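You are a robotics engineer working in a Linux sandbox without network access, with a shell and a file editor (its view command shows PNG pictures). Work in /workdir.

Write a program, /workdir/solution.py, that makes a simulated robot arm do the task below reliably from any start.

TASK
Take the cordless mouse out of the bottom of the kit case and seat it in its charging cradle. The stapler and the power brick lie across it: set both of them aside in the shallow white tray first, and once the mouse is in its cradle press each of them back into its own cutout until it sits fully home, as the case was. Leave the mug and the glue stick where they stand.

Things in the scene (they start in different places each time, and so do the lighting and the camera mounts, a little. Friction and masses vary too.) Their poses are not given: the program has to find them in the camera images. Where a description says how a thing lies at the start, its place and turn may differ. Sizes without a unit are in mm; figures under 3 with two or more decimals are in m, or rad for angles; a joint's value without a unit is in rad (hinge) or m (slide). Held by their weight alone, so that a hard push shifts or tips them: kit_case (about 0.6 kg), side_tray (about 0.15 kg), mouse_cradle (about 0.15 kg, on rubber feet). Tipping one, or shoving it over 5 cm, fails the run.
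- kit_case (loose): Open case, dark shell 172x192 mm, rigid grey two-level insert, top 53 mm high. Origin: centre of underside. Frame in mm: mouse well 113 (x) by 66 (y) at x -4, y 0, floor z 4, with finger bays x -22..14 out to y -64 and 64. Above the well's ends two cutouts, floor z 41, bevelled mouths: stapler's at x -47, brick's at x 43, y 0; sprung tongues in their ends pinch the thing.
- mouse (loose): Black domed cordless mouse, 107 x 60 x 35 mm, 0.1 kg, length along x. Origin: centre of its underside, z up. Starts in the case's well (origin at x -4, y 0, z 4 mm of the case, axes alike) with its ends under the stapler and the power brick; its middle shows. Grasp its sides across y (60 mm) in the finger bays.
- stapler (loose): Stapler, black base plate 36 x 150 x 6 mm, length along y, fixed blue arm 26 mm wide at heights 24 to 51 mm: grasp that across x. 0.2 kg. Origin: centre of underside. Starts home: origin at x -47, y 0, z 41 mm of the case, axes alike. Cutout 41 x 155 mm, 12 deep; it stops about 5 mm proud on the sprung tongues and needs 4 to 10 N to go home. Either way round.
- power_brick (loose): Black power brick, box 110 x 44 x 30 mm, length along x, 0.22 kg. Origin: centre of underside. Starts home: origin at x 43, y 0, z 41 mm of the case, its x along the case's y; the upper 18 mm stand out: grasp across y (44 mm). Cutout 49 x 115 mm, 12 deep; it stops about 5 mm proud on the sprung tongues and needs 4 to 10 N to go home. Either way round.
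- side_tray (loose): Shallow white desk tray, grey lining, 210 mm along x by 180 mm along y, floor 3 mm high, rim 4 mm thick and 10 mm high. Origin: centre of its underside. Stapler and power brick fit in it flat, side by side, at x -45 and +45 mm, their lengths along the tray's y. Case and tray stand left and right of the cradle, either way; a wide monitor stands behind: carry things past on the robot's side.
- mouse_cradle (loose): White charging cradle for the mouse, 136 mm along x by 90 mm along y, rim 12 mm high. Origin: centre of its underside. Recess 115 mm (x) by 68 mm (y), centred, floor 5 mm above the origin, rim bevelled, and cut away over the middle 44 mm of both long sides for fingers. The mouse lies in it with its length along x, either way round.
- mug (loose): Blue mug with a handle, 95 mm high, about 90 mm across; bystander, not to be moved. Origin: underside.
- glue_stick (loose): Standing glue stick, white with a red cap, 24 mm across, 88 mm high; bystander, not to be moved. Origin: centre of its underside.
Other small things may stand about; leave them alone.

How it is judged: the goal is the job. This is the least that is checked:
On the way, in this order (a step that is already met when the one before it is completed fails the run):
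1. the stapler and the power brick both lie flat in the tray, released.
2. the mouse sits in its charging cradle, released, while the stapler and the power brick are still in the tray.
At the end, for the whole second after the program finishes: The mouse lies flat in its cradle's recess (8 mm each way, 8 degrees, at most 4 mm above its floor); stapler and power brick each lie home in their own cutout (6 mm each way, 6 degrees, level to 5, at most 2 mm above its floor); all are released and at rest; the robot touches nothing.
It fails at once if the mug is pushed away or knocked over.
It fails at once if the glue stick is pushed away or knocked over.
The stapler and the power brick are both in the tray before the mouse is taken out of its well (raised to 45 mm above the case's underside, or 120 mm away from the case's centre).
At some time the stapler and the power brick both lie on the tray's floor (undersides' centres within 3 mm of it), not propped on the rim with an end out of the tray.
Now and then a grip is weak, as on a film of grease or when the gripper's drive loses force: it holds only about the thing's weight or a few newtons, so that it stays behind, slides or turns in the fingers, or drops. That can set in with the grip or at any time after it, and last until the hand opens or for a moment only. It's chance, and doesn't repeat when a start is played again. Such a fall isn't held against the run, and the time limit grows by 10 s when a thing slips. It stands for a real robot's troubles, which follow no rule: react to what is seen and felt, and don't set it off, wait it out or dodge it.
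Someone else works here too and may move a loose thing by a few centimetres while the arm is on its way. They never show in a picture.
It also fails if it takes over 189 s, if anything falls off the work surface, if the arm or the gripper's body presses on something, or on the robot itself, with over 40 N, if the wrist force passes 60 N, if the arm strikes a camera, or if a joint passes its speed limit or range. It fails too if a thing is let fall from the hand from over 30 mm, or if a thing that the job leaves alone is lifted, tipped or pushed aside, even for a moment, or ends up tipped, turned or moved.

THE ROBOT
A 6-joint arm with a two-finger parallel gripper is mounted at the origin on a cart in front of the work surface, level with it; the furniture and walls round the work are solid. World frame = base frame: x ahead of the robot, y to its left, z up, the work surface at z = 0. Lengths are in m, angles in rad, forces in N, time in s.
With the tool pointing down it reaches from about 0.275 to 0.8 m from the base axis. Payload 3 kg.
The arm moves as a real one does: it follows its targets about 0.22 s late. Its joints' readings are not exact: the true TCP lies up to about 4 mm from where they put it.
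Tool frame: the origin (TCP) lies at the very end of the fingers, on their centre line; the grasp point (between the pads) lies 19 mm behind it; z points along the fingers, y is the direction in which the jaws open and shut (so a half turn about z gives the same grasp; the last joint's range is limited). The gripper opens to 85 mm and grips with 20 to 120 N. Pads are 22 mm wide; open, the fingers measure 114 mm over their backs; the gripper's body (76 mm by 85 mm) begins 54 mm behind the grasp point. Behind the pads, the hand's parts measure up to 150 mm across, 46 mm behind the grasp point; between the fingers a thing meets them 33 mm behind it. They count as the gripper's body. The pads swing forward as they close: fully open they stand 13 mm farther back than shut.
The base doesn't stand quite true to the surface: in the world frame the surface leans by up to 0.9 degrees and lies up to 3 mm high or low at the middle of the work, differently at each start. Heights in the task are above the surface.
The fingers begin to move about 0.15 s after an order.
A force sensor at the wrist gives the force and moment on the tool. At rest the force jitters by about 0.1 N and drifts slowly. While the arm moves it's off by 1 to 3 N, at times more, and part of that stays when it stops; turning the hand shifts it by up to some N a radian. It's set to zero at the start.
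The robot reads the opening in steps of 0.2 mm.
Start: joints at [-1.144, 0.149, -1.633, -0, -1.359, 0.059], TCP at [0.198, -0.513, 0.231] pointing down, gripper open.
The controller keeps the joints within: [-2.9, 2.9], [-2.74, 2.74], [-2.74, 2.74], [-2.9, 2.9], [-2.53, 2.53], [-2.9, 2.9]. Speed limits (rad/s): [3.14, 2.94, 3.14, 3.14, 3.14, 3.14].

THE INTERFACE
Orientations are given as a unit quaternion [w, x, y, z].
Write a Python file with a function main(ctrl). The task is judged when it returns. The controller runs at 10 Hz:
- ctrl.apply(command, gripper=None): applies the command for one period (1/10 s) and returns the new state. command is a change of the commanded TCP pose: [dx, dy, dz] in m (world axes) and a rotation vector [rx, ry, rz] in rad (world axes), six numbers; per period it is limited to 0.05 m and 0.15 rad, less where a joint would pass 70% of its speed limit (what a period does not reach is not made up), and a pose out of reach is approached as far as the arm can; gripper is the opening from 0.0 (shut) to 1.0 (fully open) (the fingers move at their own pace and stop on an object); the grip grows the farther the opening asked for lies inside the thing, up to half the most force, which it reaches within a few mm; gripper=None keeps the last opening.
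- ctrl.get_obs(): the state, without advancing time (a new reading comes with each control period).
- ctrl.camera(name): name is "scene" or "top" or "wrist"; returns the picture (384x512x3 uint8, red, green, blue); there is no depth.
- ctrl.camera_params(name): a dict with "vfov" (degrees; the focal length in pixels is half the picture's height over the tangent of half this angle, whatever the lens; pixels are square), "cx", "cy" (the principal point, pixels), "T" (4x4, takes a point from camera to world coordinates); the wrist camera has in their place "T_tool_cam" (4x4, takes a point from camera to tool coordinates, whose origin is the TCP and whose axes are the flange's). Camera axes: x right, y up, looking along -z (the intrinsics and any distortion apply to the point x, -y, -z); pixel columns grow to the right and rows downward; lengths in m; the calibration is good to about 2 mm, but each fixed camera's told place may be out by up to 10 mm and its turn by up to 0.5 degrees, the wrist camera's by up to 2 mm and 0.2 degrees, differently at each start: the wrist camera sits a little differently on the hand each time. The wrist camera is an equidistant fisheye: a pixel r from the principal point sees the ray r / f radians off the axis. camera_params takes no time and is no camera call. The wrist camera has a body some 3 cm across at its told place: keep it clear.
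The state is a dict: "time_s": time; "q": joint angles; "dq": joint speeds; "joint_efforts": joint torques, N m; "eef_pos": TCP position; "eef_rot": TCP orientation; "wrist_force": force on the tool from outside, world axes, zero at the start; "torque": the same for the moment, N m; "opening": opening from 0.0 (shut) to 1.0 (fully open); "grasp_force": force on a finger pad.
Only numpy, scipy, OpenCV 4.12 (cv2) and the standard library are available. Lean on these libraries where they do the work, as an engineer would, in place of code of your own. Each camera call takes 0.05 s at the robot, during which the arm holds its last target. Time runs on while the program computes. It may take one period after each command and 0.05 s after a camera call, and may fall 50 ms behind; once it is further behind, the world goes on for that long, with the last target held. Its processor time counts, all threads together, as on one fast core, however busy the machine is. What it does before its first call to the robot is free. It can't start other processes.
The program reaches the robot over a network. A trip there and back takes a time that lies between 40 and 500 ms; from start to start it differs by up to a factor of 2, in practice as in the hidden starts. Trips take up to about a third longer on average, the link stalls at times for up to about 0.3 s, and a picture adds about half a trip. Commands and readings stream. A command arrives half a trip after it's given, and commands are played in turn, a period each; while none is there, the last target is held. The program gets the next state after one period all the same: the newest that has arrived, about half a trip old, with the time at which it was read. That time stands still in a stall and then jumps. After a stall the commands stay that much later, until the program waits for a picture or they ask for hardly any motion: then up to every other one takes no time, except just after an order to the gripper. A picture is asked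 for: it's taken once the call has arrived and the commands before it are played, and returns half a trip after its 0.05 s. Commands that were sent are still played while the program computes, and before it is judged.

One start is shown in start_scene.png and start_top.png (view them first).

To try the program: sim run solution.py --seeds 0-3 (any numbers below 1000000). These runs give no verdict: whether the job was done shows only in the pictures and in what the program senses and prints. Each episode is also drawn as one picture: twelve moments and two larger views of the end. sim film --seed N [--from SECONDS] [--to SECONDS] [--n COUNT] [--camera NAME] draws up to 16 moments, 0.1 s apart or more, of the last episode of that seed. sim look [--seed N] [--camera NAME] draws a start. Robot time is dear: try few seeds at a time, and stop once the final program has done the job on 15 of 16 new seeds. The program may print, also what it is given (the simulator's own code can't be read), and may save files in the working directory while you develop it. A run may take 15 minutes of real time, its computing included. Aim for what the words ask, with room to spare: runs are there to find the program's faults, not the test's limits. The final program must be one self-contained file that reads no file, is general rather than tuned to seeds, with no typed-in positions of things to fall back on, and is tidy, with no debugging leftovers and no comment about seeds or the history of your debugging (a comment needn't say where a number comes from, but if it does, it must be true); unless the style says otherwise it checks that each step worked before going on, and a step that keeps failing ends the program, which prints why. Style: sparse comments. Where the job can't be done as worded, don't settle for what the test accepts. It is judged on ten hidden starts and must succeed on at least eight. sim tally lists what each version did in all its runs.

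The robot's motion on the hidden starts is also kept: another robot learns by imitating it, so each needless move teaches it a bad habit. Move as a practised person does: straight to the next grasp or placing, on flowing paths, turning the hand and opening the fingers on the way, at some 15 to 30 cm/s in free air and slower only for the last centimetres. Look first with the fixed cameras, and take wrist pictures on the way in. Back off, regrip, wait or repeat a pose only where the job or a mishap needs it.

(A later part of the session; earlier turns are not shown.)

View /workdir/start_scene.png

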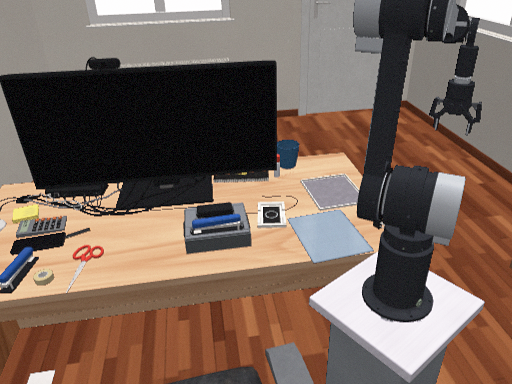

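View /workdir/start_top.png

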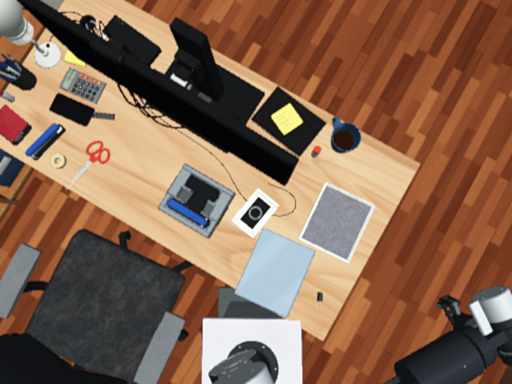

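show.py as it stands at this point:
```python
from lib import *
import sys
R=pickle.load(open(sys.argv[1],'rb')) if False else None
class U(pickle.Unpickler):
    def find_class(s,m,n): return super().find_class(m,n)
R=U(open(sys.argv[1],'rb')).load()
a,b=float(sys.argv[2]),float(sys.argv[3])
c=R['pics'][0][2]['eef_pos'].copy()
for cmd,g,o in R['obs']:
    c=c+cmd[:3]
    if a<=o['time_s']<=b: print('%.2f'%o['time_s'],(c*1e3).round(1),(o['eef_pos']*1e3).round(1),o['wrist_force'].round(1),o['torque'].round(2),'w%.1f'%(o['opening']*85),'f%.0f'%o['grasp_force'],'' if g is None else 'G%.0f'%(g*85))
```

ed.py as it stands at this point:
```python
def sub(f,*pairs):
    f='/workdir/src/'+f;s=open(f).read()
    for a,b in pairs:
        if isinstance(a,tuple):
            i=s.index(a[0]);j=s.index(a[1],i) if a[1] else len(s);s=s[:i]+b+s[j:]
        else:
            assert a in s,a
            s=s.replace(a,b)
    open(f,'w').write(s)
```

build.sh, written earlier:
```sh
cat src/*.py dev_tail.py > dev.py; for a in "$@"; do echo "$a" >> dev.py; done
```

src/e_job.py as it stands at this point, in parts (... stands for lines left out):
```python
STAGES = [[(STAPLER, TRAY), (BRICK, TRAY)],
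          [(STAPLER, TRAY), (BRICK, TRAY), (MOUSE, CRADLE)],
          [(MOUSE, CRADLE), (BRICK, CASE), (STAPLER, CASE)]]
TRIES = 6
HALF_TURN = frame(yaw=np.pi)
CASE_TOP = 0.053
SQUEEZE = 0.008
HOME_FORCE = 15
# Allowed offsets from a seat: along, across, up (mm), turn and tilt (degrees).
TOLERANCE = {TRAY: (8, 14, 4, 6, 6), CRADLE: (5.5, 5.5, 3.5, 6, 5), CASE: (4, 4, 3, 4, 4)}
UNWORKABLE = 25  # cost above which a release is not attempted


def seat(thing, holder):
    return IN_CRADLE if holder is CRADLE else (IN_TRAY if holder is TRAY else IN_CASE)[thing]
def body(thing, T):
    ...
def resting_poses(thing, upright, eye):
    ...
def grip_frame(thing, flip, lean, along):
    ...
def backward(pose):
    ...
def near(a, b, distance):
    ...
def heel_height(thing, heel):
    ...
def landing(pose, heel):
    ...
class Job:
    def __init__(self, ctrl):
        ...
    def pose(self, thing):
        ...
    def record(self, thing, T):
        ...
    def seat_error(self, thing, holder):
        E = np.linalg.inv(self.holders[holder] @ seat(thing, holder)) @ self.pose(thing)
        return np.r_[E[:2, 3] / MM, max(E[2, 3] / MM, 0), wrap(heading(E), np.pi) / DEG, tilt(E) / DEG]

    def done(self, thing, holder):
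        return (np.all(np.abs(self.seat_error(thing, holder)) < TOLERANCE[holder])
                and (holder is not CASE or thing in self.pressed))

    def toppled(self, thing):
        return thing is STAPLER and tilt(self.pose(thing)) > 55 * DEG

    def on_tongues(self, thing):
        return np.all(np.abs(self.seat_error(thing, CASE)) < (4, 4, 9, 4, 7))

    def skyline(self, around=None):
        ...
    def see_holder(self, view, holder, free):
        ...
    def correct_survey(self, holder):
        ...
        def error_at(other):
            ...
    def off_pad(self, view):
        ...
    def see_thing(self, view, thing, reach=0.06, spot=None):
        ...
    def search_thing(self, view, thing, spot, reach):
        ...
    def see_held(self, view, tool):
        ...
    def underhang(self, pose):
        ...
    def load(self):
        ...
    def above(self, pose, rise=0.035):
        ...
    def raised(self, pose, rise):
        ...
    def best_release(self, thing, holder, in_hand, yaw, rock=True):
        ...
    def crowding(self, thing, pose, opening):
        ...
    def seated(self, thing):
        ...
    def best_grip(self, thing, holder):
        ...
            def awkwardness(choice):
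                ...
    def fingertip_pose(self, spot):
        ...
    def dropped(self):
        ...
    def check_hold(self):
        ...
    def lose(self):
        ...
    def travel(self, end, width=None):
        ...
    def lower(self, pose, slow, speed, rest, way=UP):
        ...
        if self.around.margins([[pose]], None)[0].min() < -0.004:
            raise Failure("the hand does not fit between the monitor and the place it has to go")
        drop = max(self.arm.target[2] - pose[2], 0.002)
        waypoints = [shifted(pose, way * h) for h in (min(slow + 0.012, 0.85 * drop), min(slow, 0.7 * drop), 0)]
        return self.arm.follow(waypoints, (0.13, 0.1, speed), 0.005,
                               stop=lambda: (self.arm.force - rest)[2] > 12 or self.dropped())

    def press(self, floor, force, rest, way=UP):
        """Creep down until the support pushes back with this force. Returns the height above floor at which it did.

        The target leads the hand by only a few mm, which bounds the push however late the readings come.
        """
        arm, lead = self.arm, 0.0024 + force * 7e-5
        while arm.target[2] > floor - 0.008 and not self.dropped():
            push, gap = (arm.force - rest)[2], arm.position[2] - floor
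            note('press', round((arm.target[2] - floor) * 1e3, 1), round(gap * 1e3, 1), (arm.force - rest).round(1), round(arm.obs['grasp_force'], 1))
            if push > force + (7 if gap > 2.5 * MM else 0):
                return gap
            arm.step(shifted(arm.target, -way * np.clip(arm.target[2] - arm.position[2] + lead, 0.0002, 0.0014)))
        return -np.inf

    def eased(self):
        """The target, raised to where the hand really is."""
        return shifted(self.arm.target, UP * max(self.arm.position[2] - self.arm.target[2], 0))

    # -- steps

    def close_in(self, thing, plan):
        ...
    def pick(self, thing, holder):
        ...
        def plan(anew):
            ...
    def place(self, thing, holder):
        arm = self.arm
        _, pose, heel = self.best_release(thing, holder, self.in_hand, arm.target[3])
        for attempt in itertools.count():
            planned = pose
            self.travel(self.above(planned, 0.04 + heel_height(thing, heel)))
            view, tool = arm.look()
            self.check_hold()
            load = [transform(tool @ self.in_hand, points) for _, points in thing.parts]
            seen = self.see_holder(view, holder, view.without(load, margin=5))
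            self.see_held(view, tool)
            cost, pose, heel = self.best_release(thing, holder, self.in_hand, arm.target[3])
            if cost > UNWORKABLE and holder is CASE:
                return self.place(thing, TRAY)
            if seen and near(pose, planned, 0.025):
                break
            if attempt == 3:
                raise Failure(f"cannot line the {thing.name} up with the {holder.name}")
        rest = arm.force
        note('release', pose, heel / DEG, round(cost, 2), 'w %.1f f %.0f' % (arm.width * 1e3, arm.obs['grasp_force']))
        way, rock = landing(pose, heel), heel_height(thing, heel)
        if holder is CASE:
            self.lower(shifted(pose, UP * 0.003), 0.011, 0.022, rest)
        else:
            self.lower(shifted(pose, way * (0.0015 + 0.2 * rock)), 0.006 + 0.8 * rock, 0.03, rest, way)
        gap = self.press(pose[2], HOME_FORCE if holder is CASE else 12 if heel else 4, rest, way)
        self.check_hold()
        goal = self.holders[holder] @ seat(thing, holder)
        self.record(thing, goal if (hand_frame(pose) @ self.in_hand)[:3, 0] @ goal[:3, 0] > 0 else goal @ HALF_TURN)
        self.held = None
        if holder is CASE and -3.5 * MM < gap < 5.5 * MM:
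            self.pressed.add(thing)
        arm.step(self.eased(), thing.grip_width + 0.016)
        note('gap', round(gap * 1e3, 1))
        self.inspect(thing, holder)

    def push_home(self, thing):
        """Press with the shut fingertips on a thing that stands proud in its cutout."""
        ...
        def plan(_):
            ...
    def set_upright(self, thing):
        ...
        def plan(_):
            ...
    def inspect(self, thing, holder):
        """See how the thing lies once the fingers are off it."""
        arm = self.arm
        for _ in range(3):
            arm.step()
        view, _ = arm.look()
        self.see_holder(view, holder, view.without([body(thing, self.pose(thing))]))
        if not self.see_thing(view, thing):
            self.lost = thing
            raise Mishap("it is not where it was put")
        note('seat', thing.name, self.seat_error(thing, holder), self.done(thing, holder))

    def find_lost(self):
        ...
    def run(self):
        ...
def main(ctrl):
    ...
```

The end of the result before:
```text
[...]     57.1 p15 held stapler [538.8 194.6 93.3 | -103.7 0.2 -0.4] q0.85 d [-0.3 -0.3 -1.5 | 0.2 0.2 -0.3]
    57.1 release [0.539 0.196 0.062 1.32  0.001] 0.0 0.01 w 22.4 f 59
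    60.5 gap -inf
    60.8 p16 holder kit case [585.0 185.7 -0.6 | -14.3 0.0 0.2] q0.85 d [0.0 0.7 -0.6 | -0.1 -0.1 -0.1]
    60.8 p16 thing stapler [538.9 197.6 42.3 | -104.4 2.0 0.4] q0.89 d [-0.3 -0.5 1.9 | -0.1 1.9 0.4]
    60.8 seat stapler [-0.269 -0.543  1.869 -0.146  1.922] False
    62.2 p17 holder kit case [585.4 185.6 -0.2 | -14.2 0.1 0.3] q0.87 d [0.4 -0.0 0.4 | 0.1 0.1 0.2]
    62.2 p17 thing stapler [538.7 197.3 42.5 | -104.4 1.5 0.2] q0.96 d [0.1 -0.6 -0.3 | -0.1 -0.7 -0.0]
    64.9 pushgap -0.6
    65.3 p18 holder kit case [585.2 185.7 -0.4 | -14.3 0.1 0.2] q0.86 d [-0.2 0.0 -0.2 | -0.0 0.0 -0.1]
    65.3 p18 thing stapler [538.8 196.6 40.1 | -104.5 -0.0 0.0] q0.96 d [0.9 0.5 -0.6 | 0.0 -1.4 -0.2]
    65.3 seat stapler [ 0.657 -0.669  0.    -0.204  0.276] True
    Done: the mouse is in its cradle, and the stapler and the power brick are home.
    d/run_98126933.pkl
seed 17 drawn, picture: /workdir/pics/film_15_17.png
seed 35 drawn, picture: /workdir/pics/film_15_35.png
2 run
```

```bash
cd /workdir; python3 - <<'E'
import pickle,numpy as np
R=pickle.load(open('d/run_98126933.pkl','rb'))
for t,p,a in R['notes']:
    if a[0]=='press' and t>44: print(round(t,1),*a[1:])
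E
python3 show.py d/run_98126933.pkl 45 49.5
```

View /workdir/pics/film_15_35.png

```text
46.2 3.0 10.4 [-0.3 -0.7  0.6] 62.4
46.3 2.8 8.0 [-0.  -0.5  1.1] 62.4
46.4 2.6 6.0 [-0.3 -2.3  1.8] 61.5
46.5 2.4 4.8 [-0.9 -0.1  5.1] 61.2
46.6 1.3 4.4 [-2.   0.6  6.4] 61.5
46.7 1.0 4.2 [-2.5  1.6  7.6] 61.7
46.8 0.7 3.9 [-2.8  1.9  8.9] 62.2
46.9 0.5 3.5 [-3.9  1.2  9.9] 63.0
47.0 0.0 3.1 [-3.   1.3 10.3] 63.7
47.1 -0.3 2.5 [-3.   1.  10.4] 65.0
47.2 -0.9 2.2 [-3.2  0.8 10.7] 65.7
47.3 -1.2 1.9 [-3.1  0.7 10.5] 66.4
47.4 -1.5 1.4 [-3.   0.5 10.7] 67.5
47.5 -2.0 1.0 [-2.8  0.3 11.2] 68.5
47.6 -2.4 0.6 [-3.3  0.4 11.4] 69.4
47.7 -2.8 0.2 [-3.3  0.3 11.3] 70.3
47.8 -3.2 -0.2 [-3.5  0.5 11. ] 71.1
47.9 -3.6 -0.6 [-3.4  0.3 11.3] 72.0
48.0 -4.0 -0.9 [-3.4  0.3 11.7] 72.9
48.1 -4.4 -1.3 [-3.6  0.3 11.8] 73.9
48.2 -4.8 -1.7 [-3.7  0.4 11.9] 74.8
48.3 -5.1 -2.1 [-3.6  0.5 12. ] 75.8
48.4 -5.5 -2.4 [-4.4  0.4 13.3] 77.3
48.5 -5.8 -2.5 [-5.2 -0.  15.6] 79.0
58.3 3.0 10.6 [0.8 0.1 0.4] 58.8
58.4 2.8 8.2 [ 0.4 -0.2 -0. ] 58.8
58.5 2.6 6.1 [0.8 0.2 0.3] 58.8
58.6 2.4 4.6 [0.8 0.4 0.2] 58.8
58.7 1.1 3.9 [0.7 0.1 0.2] 58.8
58.8 0.4 3.6 [0.3 0.4 0.2] 58.8
58.9 0.1 3.1 [0.2 0.1 0.3] 58.9
59.0 -0.3 2.4 [-0.   0.4  2.9] 59.2
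59.1 -1.1 2.0 [-0.3 -0.2  6.1] 59.6
59.2 -1.5 1.7 [-0.6 -0.4  6.5] 59.6
59.3 -1.8 0.8 [ 0.6 -1.4  3.7] 59.1
59.4 -2.6 -0.3 [ 0.2 -2.3  6.2] 59.6
59.5 -3.8 -0.6 [-1.  -1.9  7.7] 60.0
59.6 -4.0 -0.8 [-1.  -2.4  7.5] 60.5
59.7 -4.3 -1.4 [-1.1 -2.5  7.3] 61.6
59.8 -4.8 -2.0 [-1.7 -2.3  7.4] 62.9
59.9 -5.5 -2.5 [-2.3 -2.1  8.6] 64.0
60.0 -5.9 -3.2 [-1.  -2.4  7.4] 65.0
60.1 -6.7 -3.8 [-0.6 -2.3  7.5] 66.3
60.2 -7.3 -4.3 [-1.4 -2.3  8.5] 67.2
60.3 -7.7 -4.9 [-1.1 -2.5  7.2] 68.4
63.1 5.0 12.7 [0.2 0.  0.2] 0.0
63.2 4.8 10.0 [ 0.2 -0.2  0. ] 0.0
63.3 4.6 7.9 [ 0.1 -0.1  0.2] 0.0
63.4 4.4 6.5 [ 0.2  0.3 -0.2] 0.0
63.5 3.1 5.9 [-0.   0.  -0.1] 0.0
63.6 2.4 5.5 [-0.1 -0.1 -0.1] 0.0
63.7 2.0 4.8 [ 0.  -0.3 -0. ] 0.0
63.8 1.4 3.9 [ 0.1 -0.1  0. ] 0.0
63.9 0.5 3.2 [-0.2 -0.3 -0.2] 0.0
64.0 -0.2 2.6 [-0.3 -0.1  0.1] 0.0
64.1 -0.8 2.0 [ 0.2 -0.3  0.2] 0.0
64.2 -1.4 1.6 [-0.3 -1.4  6.8] 3.5
64.3 -1.9 1.5 [-1.1 -1.7 10.9] 5.4
64.4 -2.1 0.9 [-0.5  0.5  3.3] 1.7
64.5 -2.5 -0.2 [0.6 2.3 2.7] 1.5
64.6 -3.7 -0.4 [-0.9  2.5 10.8] 5.5
64.7 -3.9 -0.4 [-0.9  2.6 10.9] 5.5
64.8 -4.1 -0.5 [-3.6  1.4 14.5] 7.2
64.9 -4.3 -0.6 [-4.8  1.6 25.5] 12.7
45.00 [627.1 176.3  96.9] [623.5 171.9 107.2] [-0.5 -0.2 -2.3] [-0.1   0.03  0.  ] w42.3 f62 
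45.10 [627.3 176.6  95. ] [624.2 173.5 103.6] [ 0.3 -0.1 -2. ] [-0.1   0.02 -0.  ] w42.3 f62 
45.39 [627.5 176.3  91.6] [626.3 175.6  96.6] [ 0.2  0.8 -1.9] [-0.1   0.03  0.01] w42.3 f62 
45.48 [627.8 175.5  82. ] [626.7 175.8  96. ] [ 0.1  0.6 -2. ] [-0.1   0.03  0.01] w42.3 f62 
45.58 [627.9 175.4  72.7] [627.5 176.   94.8] [ 0.2  0.3 -1.7] [-0.11  0.06  0.  ] w42.3 f62 
45.68 [627.9 175.4  68.7] [629.6 176.4  91.6] [-0.1 -0.4 -1.3] [-0.12  0.04  0.  ] w42.3 f62 
45.79 [627.9 175.4  66.5] [631.7 176.7  85.3] [-0.1  1.2 -1.2] [-0.11  0.01 -0.  ] w42.3 f62 
45.89 [627.9 175.4  64.4] [630.3 176.1  77.7] [ 0.5  0.2 -2.6] [-0.11  0.03  0.01] w42.3 f62 
45.98 [627.9 175.4  62.2] [628.8 176.4  72.4] [-0.   0.4 -1.9] [-0.1   0.06  0.02] w42.3 f62 
46.09 [627.9 175.4  60. ] [628.2 176.6  68.6] [-0.2  0.9 -1.8] [-0.11  0.03 -0.  ] w42.3 f62 
46.19 [627.9 175.4  58.8] [628.1 176.8  66.1] [-0.3 -0.1 -1.3] [-0.12  0.04  0.01] w42.3 f62 
46.29 [627.9 175.4  58.6] [627.9 176.9  63.8] [ 0.   0.1 -0.8] [-0.12  0.04 -0.  ] w42.3 f62 
46.39 [627.9 175.4  58.4] [627.7 176.7  61.7] [-0.2 -1.7 -0. ] [-0.35  0.08 -0.02] w42.3 f61 
46.49 [627.9 175.4  58.2] [627.8 176.4  60.5] [-0.8  0.5  3.3] [-0.02  0.2   0.03] w42.3 f61 
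46.59 [627.9 175.4  57.1] [628.1 176.2  60.2] [-1.9  1.1  4.5] [0.14 0.35 0.06] w42.3 f61 
46.69 [627.9 175.4  56.8] [628.2 176.1  59.9] [-2.4  2.2  5.7] [0.4  0.49 0.05] w42.3 f62 
46.78 [627.9 175.4  56.5] [628.3 176.   59.6] [-2.8  2.5  7.1] [0.39 0.57 0.03] w42.3 f62 
46.88 [627.9 175.4  56.3] [628.4 176.   59.2] [-3.8  1.8  8.1] [0.37 0.71 0.04] w42.3 f63 
46.98 [627.9 175.4  55.9] [628.4 175.9  58.8] [-3.   1.8  8.5] [0.39 0.59 0.02] w42.3 f64 
47.09 [627.9 175.4  55.5] [628.4 175.8  58.2] [-2.9  1.6  8.5] [0.35 0.5  0.03] w42.3 f65 
47.19 [627.9 175.4  54.9] [628.3 175.7  57.9] [-3.1  1.3  8.9] [0.29 0.55 0.02] w42.3 f66 
47.28 [627.9 175.4  54.6] [628.4 175.7  57.6] [-3.   1.3  8.7] [0.28 0.56 0.02] w42.3 f66 
47.39 [627.9 175.4  54.3] [628.3 175.6  57.1] [-3.   1.   8.9] [0.27 0.58 0.02] w42.3 f68 
47.48 [627.9 175.4  53.8] [628.3 175.6  56.7] [-2.8  0.9  9.3] [0.25 0.59 0.02] w42.3 f68 
47.59 [627.9 175.4  53.4] [628.3 175.6  56.3] [-3.3  0.9  9.5] [0.24 0.62 0.03] w42.3 f69 
47.69 [627.9 175.4  53. ] [628.3 175.5  56. ] [-3.2  0.9  9.4] [0.26 0.65 0.01] w42.3 f70 
47.79 [627.9 175.4  52.6] [628.3 175.6  55.5] [-3.4  1.1  9.2] [ 0.33  0.67 -0.01] w42.3 f71 
47.89 [627.9 175.4  52.2] [628.3 175.5  55.2] [-3.3  0.9  9.4] [0.25 0.65 0.  ] w42.3 f72 
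47.99 [627.9 175.4  51.8] [628.3 175.5  54.8] [-3.3  0.9  9.8] [0.26 0.66 0.  ] w42.3 f73 
48.09 [627.9 175.4  51.4] [628.3 175.5  54.4] [-3.5  0.8 10. ] [ 0.26  0.69 -0.  ] w42.3 f74 
48.19 [627.9 175.4  51. ] [628.3 175.5  54. ] [-3.7  1.  10.1] [0.27 0.71 0.01] w42.3 f75 
48.29 [627.9 175.4  50.7] [628.3 175.5  53.7] [-3.6  1.1 10.2] [ 0.29  0.72 -0.01] w42.3 f76 
48.38 [627.9 175.4  50.3] [628.3 175.4  53.3] [-4.3  1.  11.5] [0.27 0.79 0.01] w42.3 f77 
48.49 [627.9 175.4  50. ] [628.4 175.5  53.2] [-5.1  0.6 13.8] [0.25 0.88 0.02] w42.3 f79 
48.59 [627.9 175.4  53.3] [628.4 175.5  53. ] [-5.6  0.3 15.3] [0.21 0.9  0.05] w42.3 f80 G60
48.69 [627.9 175.4  53.3] [628.5 175.5  52.9] [-6.1  0.2 17.6] [0.21 0.92 0.08] w42.3 f82 
48.79 [627.9 175.4  53.3] [628.5 175.5  52.7] [-1.7  0.3  1. ] [-0.02  0.27  0.03] w46.0 f1 
48.89 [627.9 175.4  53.3] [628.1 175.3  52.4] [-0.1  0.5  0. ] [-0.07  0.03  0.01] w59.6 f0 
49.27 [627.9 175.4  56.7] [628.1 175.4  52.4] [0.  0.5 0.2] [-0.06  0.03  0.01] w60.3 f0 G44
49.38 [627.9 175.4  66.8] [628.1 175.3  52.4] [ 0.   0.4 -0. ] [-0.06  0.02  0.02] w60.3 f0 
49.47 [627.9 175.4  83.7] [627.2 175.1  52.3] [ 0.4  0.4 -0.3] [-0.07  0.01  0.01] w53.1 f0
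```

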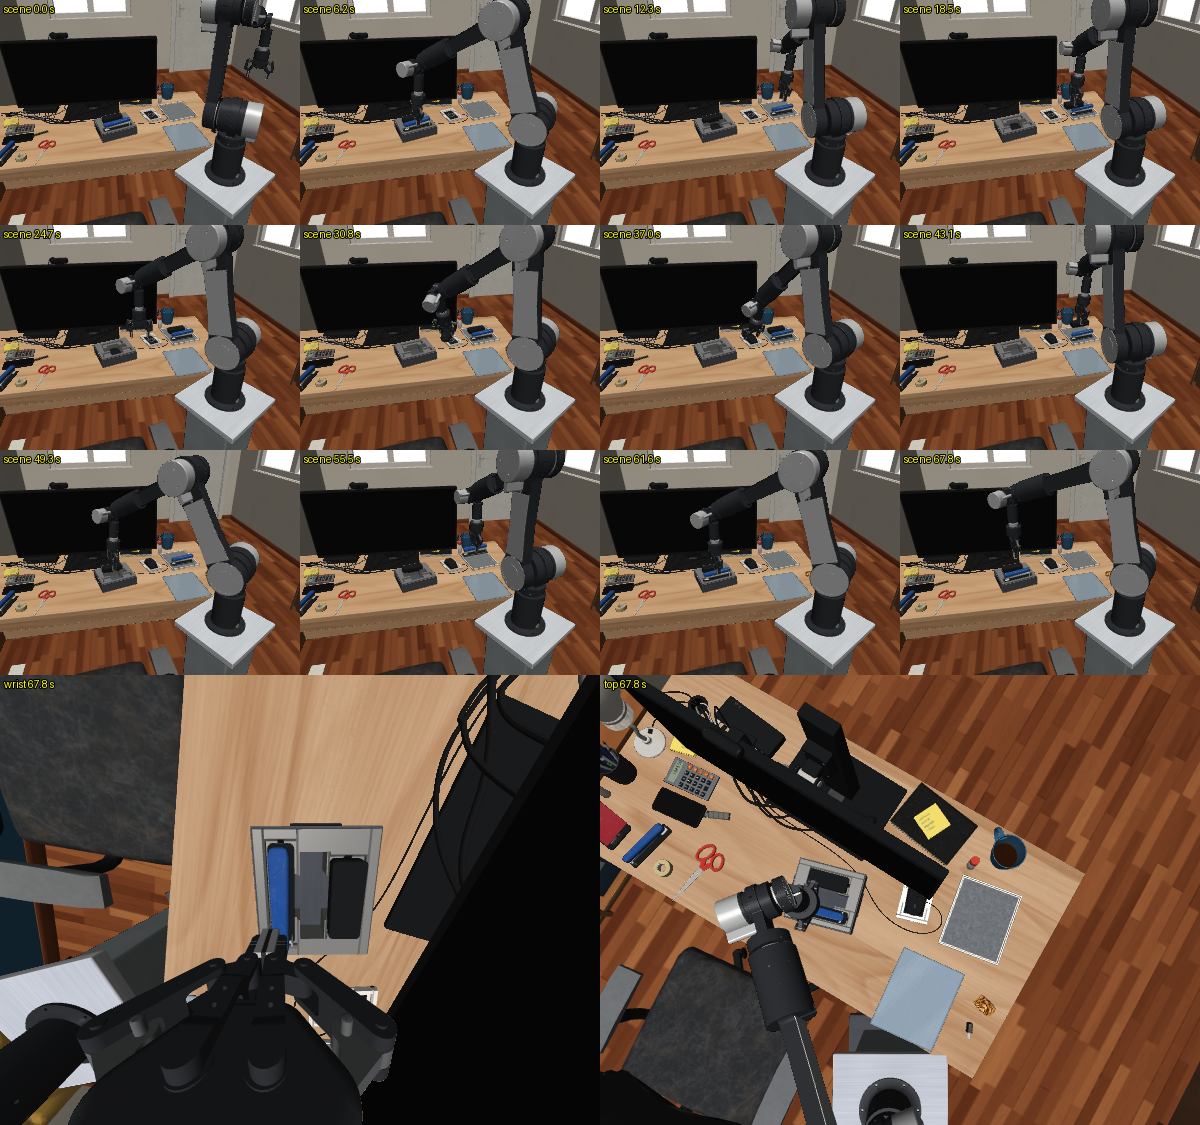

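```bash
cd /workdir; ls -t d/run_*.pkl | head -12; python3 - <<'E'
import pickle,numpy as np,glob,os
for f in sorted(glob.glob('d/run_*.pkl'),key=os.path.getmtime)[-8:]:
    R=pickle.load(open(f,'rb'));print(f)
    cur=[]
    for t,p,a in R['notes']:
        if a[0]=='release': cur=[];rel=a
        if a[0]=='press': cur.append('%.1f:%.0f(%.0f)'%(a[2],a[3][2],a[4]))
        if a[0] in('gap','pushgap') and rel[1][2]>0.04: print('  ',a,'lean%.2f'%rel[1][4],' '.join(cur[2:]));cur=[]
        if a[0]=='seat' and rel[1][2]>0.04: print('      ',a[1],a[2].round(1))
E
```

```bash
cd /workdir; cat pics.py lib.py; sim --help 2>&1 | head -30
```

```text
d/run_98126933.pkl
d/run_9f02fee7.pkl
d/run_fb188aca.pkl
d/run_a837fd27.pkl
d/run_59173e89.pkl
d/run_f88a0006.pkl
d/run_d5f21539.pkl
d/run_2620e584.pkl
d/run_2620e584.pkl
d/run_d5f21539.pkl
   ('gap', np.float64(1.1)) lean-0.00 10.4:-0(63) 8.3:-0(63) 6.7:1(63) 5.7:6(63) 4.8:9(64) 3.2:5(63) 1.5:4(63) 1.1:17(65)
       power brick [-0.2  1.   0.5 -0.1  0. ]
   ('gap', np.float64(2.2)) lean-0.00 11.8:0(60) 9.7:0(60) 7.9:1(60) 6.6:6(60) 5.4:7(61) 4.1:9(61) 2.5:4(60) 2.2:28(63)
       stapler [ 0.2  1.   2.8 -0.4  0.7]
d/run_f88a0006.pkl
   ('gap', np.float64(2.4)) lean-0.00 6.0:8(63) 5.3:6(63) 4.1:4(63) 3.5:4(63) 3.0:4(63) 2.5:10(64) 2.4:17(64)
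       power brick [-0.   0.5  1.7  0.   0.4]
   ('gap', np.float64(-1.0)) lean0.12 5.2:0(61) 4.3:3(62) 4.0:3(62) 3.4:4(62) 2.7:5(62) 2.0:5(62) 1.4:6(62) 1.0:14(63) 0.2:4(62) -0.8:7(62) -1.0:15(63) -1.0:21(64)
       stapler [ 0.3  1.4  0.2 -0.2  0.3]
d/run_59173e89.pkl
   ('gap', np.float64(1.3)) lean-0.01 5.9:5(64) 5.1:8(65) 4.4:4(64) 3.6:3(64) 3.0:4(64) 2.2:4(64) 1.5:4(64) 1.3:15(66)
       power brick [ 0.  -1.3  0.7  0.   0.3]
   ('gap', np.float64(0.7)) lean-0.00 5.5:2(61) 4.5:3(61) 3.9:4(62) 3.4:5(62) 2.9:11(62) 2.5:4(62) 1.4:5(62) 0.8:10(62) 0.8:15(63) 0.7:25(64)
       stapler [ 0.1 -0.5  0.6  0.1  0.6]
d/run_a837fd27.pkl
   ('gap', np.float64(0.4)) lean-0.25 5.3:3(62) 4.6:6(63) 4.1:7(63) 3.6:8(63) 2.9:4(63) 1.8:4(63) 1.0:4(63) 0.5:6(63) 0.4:17(64)
       power brick [ 1.3  0.1  0.5 -0.1  0.7]
   ('gap', np.float64(4.7)) lean-0.25 5.7:1(61) 4.7:21(63) 4.7:21(63) 4.7:21(63) 4.7:26(64)
       stapler [ 0.9  0.9  1.2 -0.3  0.9]
   ('pushgap', np.float64(3.2)) lean-0.25 11.0:0(0) 10.0:0(0) 9.3:0(0) 9.3:0(0) 8.5:0(0) 8.1:0(0) 7.7:0(0) 7.4:1(0) 7.0:0(0) 6.7:0(0) 6.4:0(0) 5.7:0(0) 4.8:0(0) 4.3:0(0) 3.8:0(0) 3.4:7(3) 3.3:13(6) 3.2:19(10) 3.2:24(12)
       stapler [ 0.1  1.1  0.4 -0.3  1. ]
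   ('pushgap', np.float64(0.3)) lean-0.25 10.8:0(0) 9.7:0(0) 9.2:0(0) 8.7:0(0) 8.3:0(0) 7.7:0(0) 7.3:0(0) 6.9:0(0) 6.6:0(0) 6.2:0(0) 5.6:0(0) 4.5:0(0) 3.8:0(0) 3.3:0(0) 2.5:0(0) 1.6:0(0) 0.9:0(0) 0.4:8(4) 0.3:16(8)
       stapler [ 0.1  1.   0.3 -0.2  1. ]
d/run_fb188aca.pkl
   ('gap', np.float64(1.0)) lean-0.00 6.0:3(62) 5.3:10(63) 4.9:5(63) 4.3:6(63) 3.4:4(62) 2.7:4(62) 2.7:4(62) 1.5:4(62) 1.1:10(63) 1.1:10(63) 1.1:13(64) 1.0:27(65)
       power brick [ 0.1 -0.1  0.7 -0.   0.2]
   ('gap', np.float64(1.3)) lean-0.00 5.9:5(59) 4.9:7(60) 4.3:8(60) 4.0:9(60) 3.7:9(60) 3.1:3(59) 1.8:3(59) 1.4:5(59) 1.3:13(60) 1.3:22(61)
       stapler [-0.2  0.6  0.8 -0.2  0.5]
d/run_9f02fee7.pkl
   ('gap', np.float64(1.3)) lean0.00 5.8:6(63) 5.0:8(63) 4.6:9(63) 4.4:10(63) 4.3:11(63) 4.3:11(63) 2.7:2(62) 2.1:4(63) 1.9:4(63) 1.6:8(63) 1.3:21(65)
       power brick [-0.1  0.6  0.8 -0.1  0.6]
   ('gap', np.float64(1.6)) lean0.01 5.0:0(59) 4.3:4(59) 4.0:4(59) 3.3:5(60) 2.4:7(60) 1.8:10(60) 1.6:15(61)
       stapler [-0.1  0.1  1.   0.2  0.4]
d/run_98126933.pkl
   ('gap', np.float64(-2.5)) lean0.13 6.0:2(62) 4.8:5(61) 4.4:6(62) 4.2:8(62) 3.9:9(62) 3.5:10(63) 3.1:10(64) 2.5:10(65) 2.2:11(66) 1.9:10(66) 1.4:11(68) 1.0:11(68) 0.6:11(69) 0.2:11(70) -0.2:11(71) -0.6:11(72) -0.9:12(73) -1.3:12(74) -1.7:12(75) -2.1:12(76) -2.4:13(77) -2.5:16(79)
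       power brick [-0.3  0.7  2.5  0.1  1.6]
   ('gap', -inf) lean0.00 6.1:0(59) 4.6:0(59) 3.9:0(59) 3.6:0(59) 3.1:0(59) 2.4:3(59) 2.0:6(60) 1.7:6(60) 0.8:4(59) -0.3:6(60) -0.6:8(60) -0.8:8(60) -1.4:7(62) -2.0:7(63) -2.5:9(64) -3.2:7(65) -3.8:8(66) -4.3:8(67) -4.9:7(68)
       stapler [-0.3 -0.5  1.9 -0.1  1.9]
   ('pushgap', np.float64(-0.6)) lean0.00 7.9:0(0) 6.5:-0(0) 5.9:-0(0) 5.5:-0(0) 4.8:-0(0) 3.9:0(0) 3.2:-0(0) 2.6:0(0) 2.0:0(0) 1.6:7(4) 1.5:11(5) 0.9:3(2) -0.2:3(2) -0.4:11(6) -0.4:11(6) -0.5:14(7) -0.6:26(13)
       stapler [ 0.7 -0.7  0.  -0.2  0.3]
```

```text
from lib import *
import sys
R=pickle.load(open(sys.argv[1],'rb'));P=R['P']
M={m.name:m for m in(CASE,TRAY,CRADLE,STAPLER,BRICK,MOUSE)}
sel=[int(x) for x in sys.argv[2].split(',')] if len(sys.argv)>2 else range(len(R['pics']))
ims=[]
for i in sel:
    n,im,o,_=R['pics'][i]
    v=wview(P,im,o) if n=='wrist' else View(im,P[n],P[n]['T'])
    items={a[1]:(M[a[1]],a[2]) for t,k,a in R['notes'] if k==i and len(a)==5 and getattr(a[2],'shape',0)==(4,4)}
    d=draw(v,items.values(),2 if len(sel)<=4 else 1,True);cv2.putText(d,'p%d %.1f'%(i,o['time_s']),(3,14),0,.5,(255,255,255));ims.append(d)
cv2.imwrite('m.png',grid(ims,2 if len(sel)<=4 else 4))
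import glob,pickle,time
for _f in sorted(glob.glob('/workdir/src/*.py')): exec(compile(open(_f).read(),_f,'exec'))
np.set_printoptions(precision=4,suppress=True,linewidth=170)
def Tof(o):
    T=np.eye(4);T[:3,:3]=Rotation.from_quat(o['eef_rot'],scalar_first=True).as_matrix();T[:3,3]=o['eef_pos'];return T
def wview(P,im,o,tool=None):
    tool=forward(o["q"]-PICTURE_AGE*o["dq"])
    tool=Tof(o) if tool is None else tool
    v=View(im,P['wrist'],tool@P['wrist']['T_tool_cam'],True);v.free=v.without([transform(tool,p) for p in hand_parts(o['opening']*.085)],margin=2);return v
def draw(v,items,k=2,mask=False):
    im=cv2.resize(v.image[...,::-1],None,fx=k,fy=k,interpolation=cv2.INTER_CUBIC)
    if mask:
        for c in cv2.findContours(cv2.resize(v.free,None,fx=k,fy=k),cv2.RETR_LIST,cv2.CHAIN_APPROX_NONE)[0]:cv2.drawContours(im,[c],0,(255,0,255),1)
    for m,T in items:
        for ch,p in m.parts:
            for u in v.project(v.outline(transform(T,p),0.004)[0]):cv2.circle(im,tuple(((u+.5)*k-.5).round().astype(int).tolist()),1,(0,255,0) if ch=='cool' else (0,0,255),-1)
    return im
def ps(T):
    e=Rotation.from_matrix(T[:3,:3]).as_euler('ZYX',degrees=True);return '[%.1f %.1f %.1f | %.1f %.1f %.1f]'%(*(T[:3,3]*1e3),*e)
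def grid(ims,n):
    ims=list(ims);ims+=[ims[0]*0]*(-len(ims)%n);return np.vstack([np.hstack(ims[i:i+n]) for i in range(0,len(ims),n)])
def rview(R,k):
    n,im,o,j=R['pics'][k];b=R['pics'][k-1][2] if R['pics'][k-1][3]==j else R['obs'][j-1][2];P=R['P']
    span=max(o['time_s']-b['time_s'],PICTURE_AGE);tool=forward(CubicHermiteSpline((-span,0),(b['q'],o['q']),(b['dq'],o['dq']))(-PICTURE_AGE))
    v=View(im,P['wrist'],tool@P['wrist']['T_tool_cam'],True);v.free=v.without([transform(tool,p) for p in hand_parts(o['opening']*.085)],margin=4);v.tool=tool;return v
MM_={m.name:m for m in(CASE,TRAY,CRADLE,STAPLER,BRICK,MOUSE)}
def offpad(v,T):
    f=v.free.copy();cv2.polylines(f,[v.project(v.outline(transform(T,CRADLE_PAD),0.002)[0]).round().astype(np.int32)],True,0,6);return f
def dataset(files,thing):
    "views with a trusted height: at home, set down, or held (height from the touchdown)"
    out=[]
    for f in files:
        R=pickle.load(open(f,'rb'));N=R['notes']
        for n,(t,k,a) in enumerate(N):
            if a[0] not in('home','thing','held') or a[1]!=thing.name:continue
            hs=[b for _,k2,b in N if k2==k and b[0]=='holder']
            if not hs:continue
            h=MM_[hs[0][1]];v=rview(R,k)
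            H,q=v.fit(h,hs[0][2],(10,10,5,.4,.4,5),v.without([transform(a[2],p) for _,p in thing.parts],margin=5))
            if h is CRADLE:v.free=offpad(v,H)
            if a[0]=='held':
                nx=[(k2,b) for _,k2,b in N[n:] if k2==k+1 and b[0]=='holder'];g=[(t2,b) for t2,k2,b in N[n:] if k2==k and b[0]=='gap'];rel=[b for t2,k2,b in N[n:] if k2==k and b[0]=='release']
                if not g or not np.isfinite(g[0][1][1]) or rel[0][2]!=0:continue
                o=[o for c,_,o in R['obs'] if o['time_s']<=g[0][0]][-1]
                v2=rview(R,k+1);H2=v2.fit(h,nx[0][1][2],(10,10,5,.4,.4,5),v2.without([body(thing,[b for _,k2,b in N if k2==k+1 and b[0]=='thing'][0][2])]))[0]
                T=Tof(o)@np.linalg.inv(v.tool)@a[4];dz=(H2@seat(thing,h))[2,3]-T[2,3]
                out.append((v,moved(a[4],UP*dz),'held',f[6:10],k,a[4]))
            else:
                G=H@seat(thing,h)
                if G[:3,0]@a[2][:3,0]<0:G=G@HALF_TURN
                if a[0]=='thing':E=np.linalg.inv(G)@a[2];G=G@frame((E[0,3],E[1,3],0),heading(E))
                out.append((v,G,a[0],f[6:10],k,G))
    return out
usage: sim [-h] {run,look,film,tally} ...

positional arguments:
  {run,look,film,tally}

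options:
  -h, --help            show this help message and exit
```

```bash
cd /workdir; python3 - <<'E'
from ed import sub
sub('e_job.py',
(('    def press(self, floor','    def eased(self):'),'''    def press(self, floor, force, rest, way=UP, stroke=np.inf):
        """Creep down until the support pushes back with this force. Returns the height above floor at which it did.

        The target leads the hand by only a few mm, which bounds the push however late the readings come.
        A hand that sinks past floor and more than stroke beyond the first touch is sliding, and gives up.
        """
        arm, lead, touch = self.arm, 0.0024 + force * 7e-5, -np.inf
        while arm.target[2] > floor - 0.008 and not self.dropped():
            push, gap = (arm.force - rest)[2], arm.position[2] - floor
            note('press', round((arm.target[2] - floor) * 1e3, 1), round(gap * 1e3, 1), (arm.force - rest).round(1), round(arm.obs['grasp_force'], 1))
            touch = max(touch, gap) if push > 3 else touch
            if gap < min(touch - stroke, 0):
                break
            if push > force + (7 if gap > 2.5 * MM else 0):
                return gap
            arm.step(shifted(arm.target, -way * np.clip(arm.target[2] - arm.position[2] + lead, 0.0002, 0.0014)))
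        return -np.inf

'''),
('''            self.lower(shifted(pose, UP * 0.003), 0.011, 0.022, rest)
        else:
            self.lower(shifted(pose, way * (0.0015 + 0.2 * rock)), 0.006 + 0.8 * rock, 0.03, rest, way)
        gap = self.press(pose[2], HOME_FORCE if holder is CASE else 12 if heel else 4, rest, way)
''','''            self.lower(shifted(pose, UP * 0.003), 0.011, 0.022, rest)
            gap = self.press(pose[2], HOME_FORCE, rest, stroke=HOME_STROKE)
        else:
            self.lower(shifted(pose, way * (0.0015 + 0.2 * rock)), 0.006 + 0.8 * rock, 0.03, rest, way)
            gap = self.press(pose[2], 12 if heel else 4, rest, way)
'''),
('''        if holder is CASE and -3.5 * MM < gap < 5.5 * MM:
            self.pressed.add(thing)
        arm.step(self.eased(), thing.grip_width + 0.016)
        note('gap', round(gap * 1e3, 1))
        self.inspect(thing, holder)
''','''        arm.step(self.eased(), thing.grip_width + 0.016)
        note('gap', round(gap * 1e3, 1))
        self.inspect(thing, holder)
        if holder is CASE and -2 * MM < gap < 5 * MM and self.proud(thing) < 3 * MM:
            self.pressed.add(thing)
'''),
('''    def toppled(self, thing):''','''    def proud(self, thing):
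        """Height of a thing's higher end above the floor of its cutout."""
        E = np.linalg.inv(self.holders[CASE] @ IN_CASE[thing]) @ self.pose(thing)
        return E[2, 3] + abs(E[2, 0]) * thing.size[0] / 2

    def toppled(self, thing):'''),
('HOME_FORCE = 15\n','HOME_FORCE, HOME_STROKE = 15, 0.0063\n'),
("self.seat_error(thing, holder), self.done(thing, holder))","self.seat_error(thing, holder), round(self.proud(thing) * 1e3, 1) if holder is CASE else '')"),
)
E
grep -n "def press" -A3 src/e_job.py; grep -n "def eased" -B2 src/e_job.py; sh build.sh; sim run dev.py --seeds 35 2>&1 | grep -v ' grip \| home \| holder '
```

```text
341:    def press(self, floor, force, rest, way=UP, stroke=np.inf):
342-        """Creep down until the support pushes back with this force. Returns the height above floor at which it did.
343-
344-        The target leads the hand by only a few mm, which bounds the push however late the readings come.
357-        return -np.inf
358-
359:    def eased(self):
seed 35: ran (61.29 s, 0.62 s of it while the program computed)
  peaks (forces smoothed over 0.04 s; joint_speed as a share of its limit): {'wrist_N': 36.78, 'joint_speed': 0.45}; upsets: ['side_tray was moved 22 mm at 1.8 s']
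  printed:
    5.5 grasp stapler 24.0 0.025048687975868233 [-0.349 -0.123  0.011] [ 0.284 -0.185  1.26 ]
    8.7 p2 held stapler [474.9 -213.8 48.9 | -110.2 -0.1 -0.1] q0.99 d [0.0 -0.7 -1.0 | 0.0 -0.0 -0.1]
    8.7 release [ 0.483 -0.234  0.021 -1.922 -0.126] 0.0 0.0 w 22.4 f 60
    10.9 gap 0.5
    11.2 p3 thing stapler [482.8 -235.0 -0.9 | -110.2 -0.3 -0.3] q0.98 d [0.7 0.9 -0.3 | -0.0 -0.4 -0.3]
    11.2 seat stapler [ 0.706  0.948  0.    -0.043  0.478] 
    16.1 grasp power brick 43.6 5.121885314583778 [-6.286 -0.694  7.364] [ 0.439 -1.03   1.278]
    19.4 p6 held power brick [563.9 -261.0 67.4 | -110.1 0.6 -0.1] q0.97 d [-0.6 -0.5 -1.0 | -0.1 0.3 0.0]
    19.4 release [ 0.568 -0.264  0.015 -1.921 -0.121] 0.0 0.0 w 42.3 f 63
    21.5 gap 0.2
    21.8 p7 thing power brick [566.3 -266.1 0.4 | -110.2 0.4 -0.1] q1.00 d [1.3 0.3 0.7 | -0.0 0.1 0.0]
    21.8 seat power brick [ 1.257  0.298  0.711 -0.042  0.091] 
    27.3 grasp mouse 57.5 9.254810191358942 [-1.104 -0.784  8.073] [0.022 0.156 1.108]
    31.8 p9 held mouse [516.0 -62.3 76.7 | 165.3 27.6 -0.0] q0.88 d [0.9 -0.6 -1.1 | -0.2 -0.8 -0.0]
    31.8 release [ 0.588 -0.07   0.008  2.915 -0.432] 24.0 10.89 w 54.5 f 63
    36.2 gap 3.7
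    36.5 p10 thing mouse [588.8 -69.2 4.8 | 167.0 -1.4 -0.0] q0.76 d [-2.4 -0.3 0.5 | 0.1 -1.2 0.0]
    36.5 seat mouse [2.425 0.318 0.45  0.058 1.233] 
    39.9 p11 thing power brick [566.5 -267.4 0.2 | -110.2 0.1 -0.3] q1.00 d [0.0 -0.2 -0.7 | -0.0 -0.1 -0.1]
    41.3 grasp power brick 44.1 1.2088313698768616 [-5.965  2.307  2.919] [ 0.132 -0.43   1.241]
    45.1 p12 held power brick [624.9 172.4 82.9 | -103.9 -0.6 -0.3] q0.95 d [-0.1 0.6 -4.2 | 0.1 -0.6 -0.1]
    45.1 release [0.628 0.176 0.059 1.324 0.136] 0.0 0.0 w 41.8 f 66
    47.2 gap 2.3
    47.5 p13 thing power brick [628.2 175.6 40.9 | -104.1 0.4 0.1] q0.98 d [-0.0 0.2 0.4 | -0.1 0.2 0.1]
    47.5 seat power brick [-0.044  0.162  0.358 -0.139  0.272] 0.6
    50.5 p14 thing stapler [482.5 -236.9 -2.3 | -109.9 -0.4 -0.2] q0.97 d [0.8 -0.4 -1.8 | 0.2 0.0 0.4]
    51.9 grasp stapler 23.8 3.3793976018205285 [-1.201  0.919  2.266] [ 0.237 -0.38   1.165]
    55.6 p15 held stapler [539.3 194.5 91.0 | -103.9 0.3 -0.2] q0.93 d [-0.3 0.2 -0.1 | 0.1 0.3 -0.0]
    55.6 release [0.537 0.197 0.06  1.324 0.   ] 0.0 0.0 w 22.4 f 59
    58.6 gap -1.4
    58.9 p16 thing stapler [537.7 197.4 40.7 | -104.0 -0.4 0.1] q0.88 d [0.2 0.3 0.4 | 0.1 -0.6 0.1]
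    58.9 seat stapler [0.186 0.335 0.398 0.099 0.56 ] 1.1
    Done: the mouse is in its cradle, and the stapler and the power brick are home.
    d/run_98126933.pkl
seed 35 drawn, picture: /workdir/pics/film_16_35.png
1 run
```

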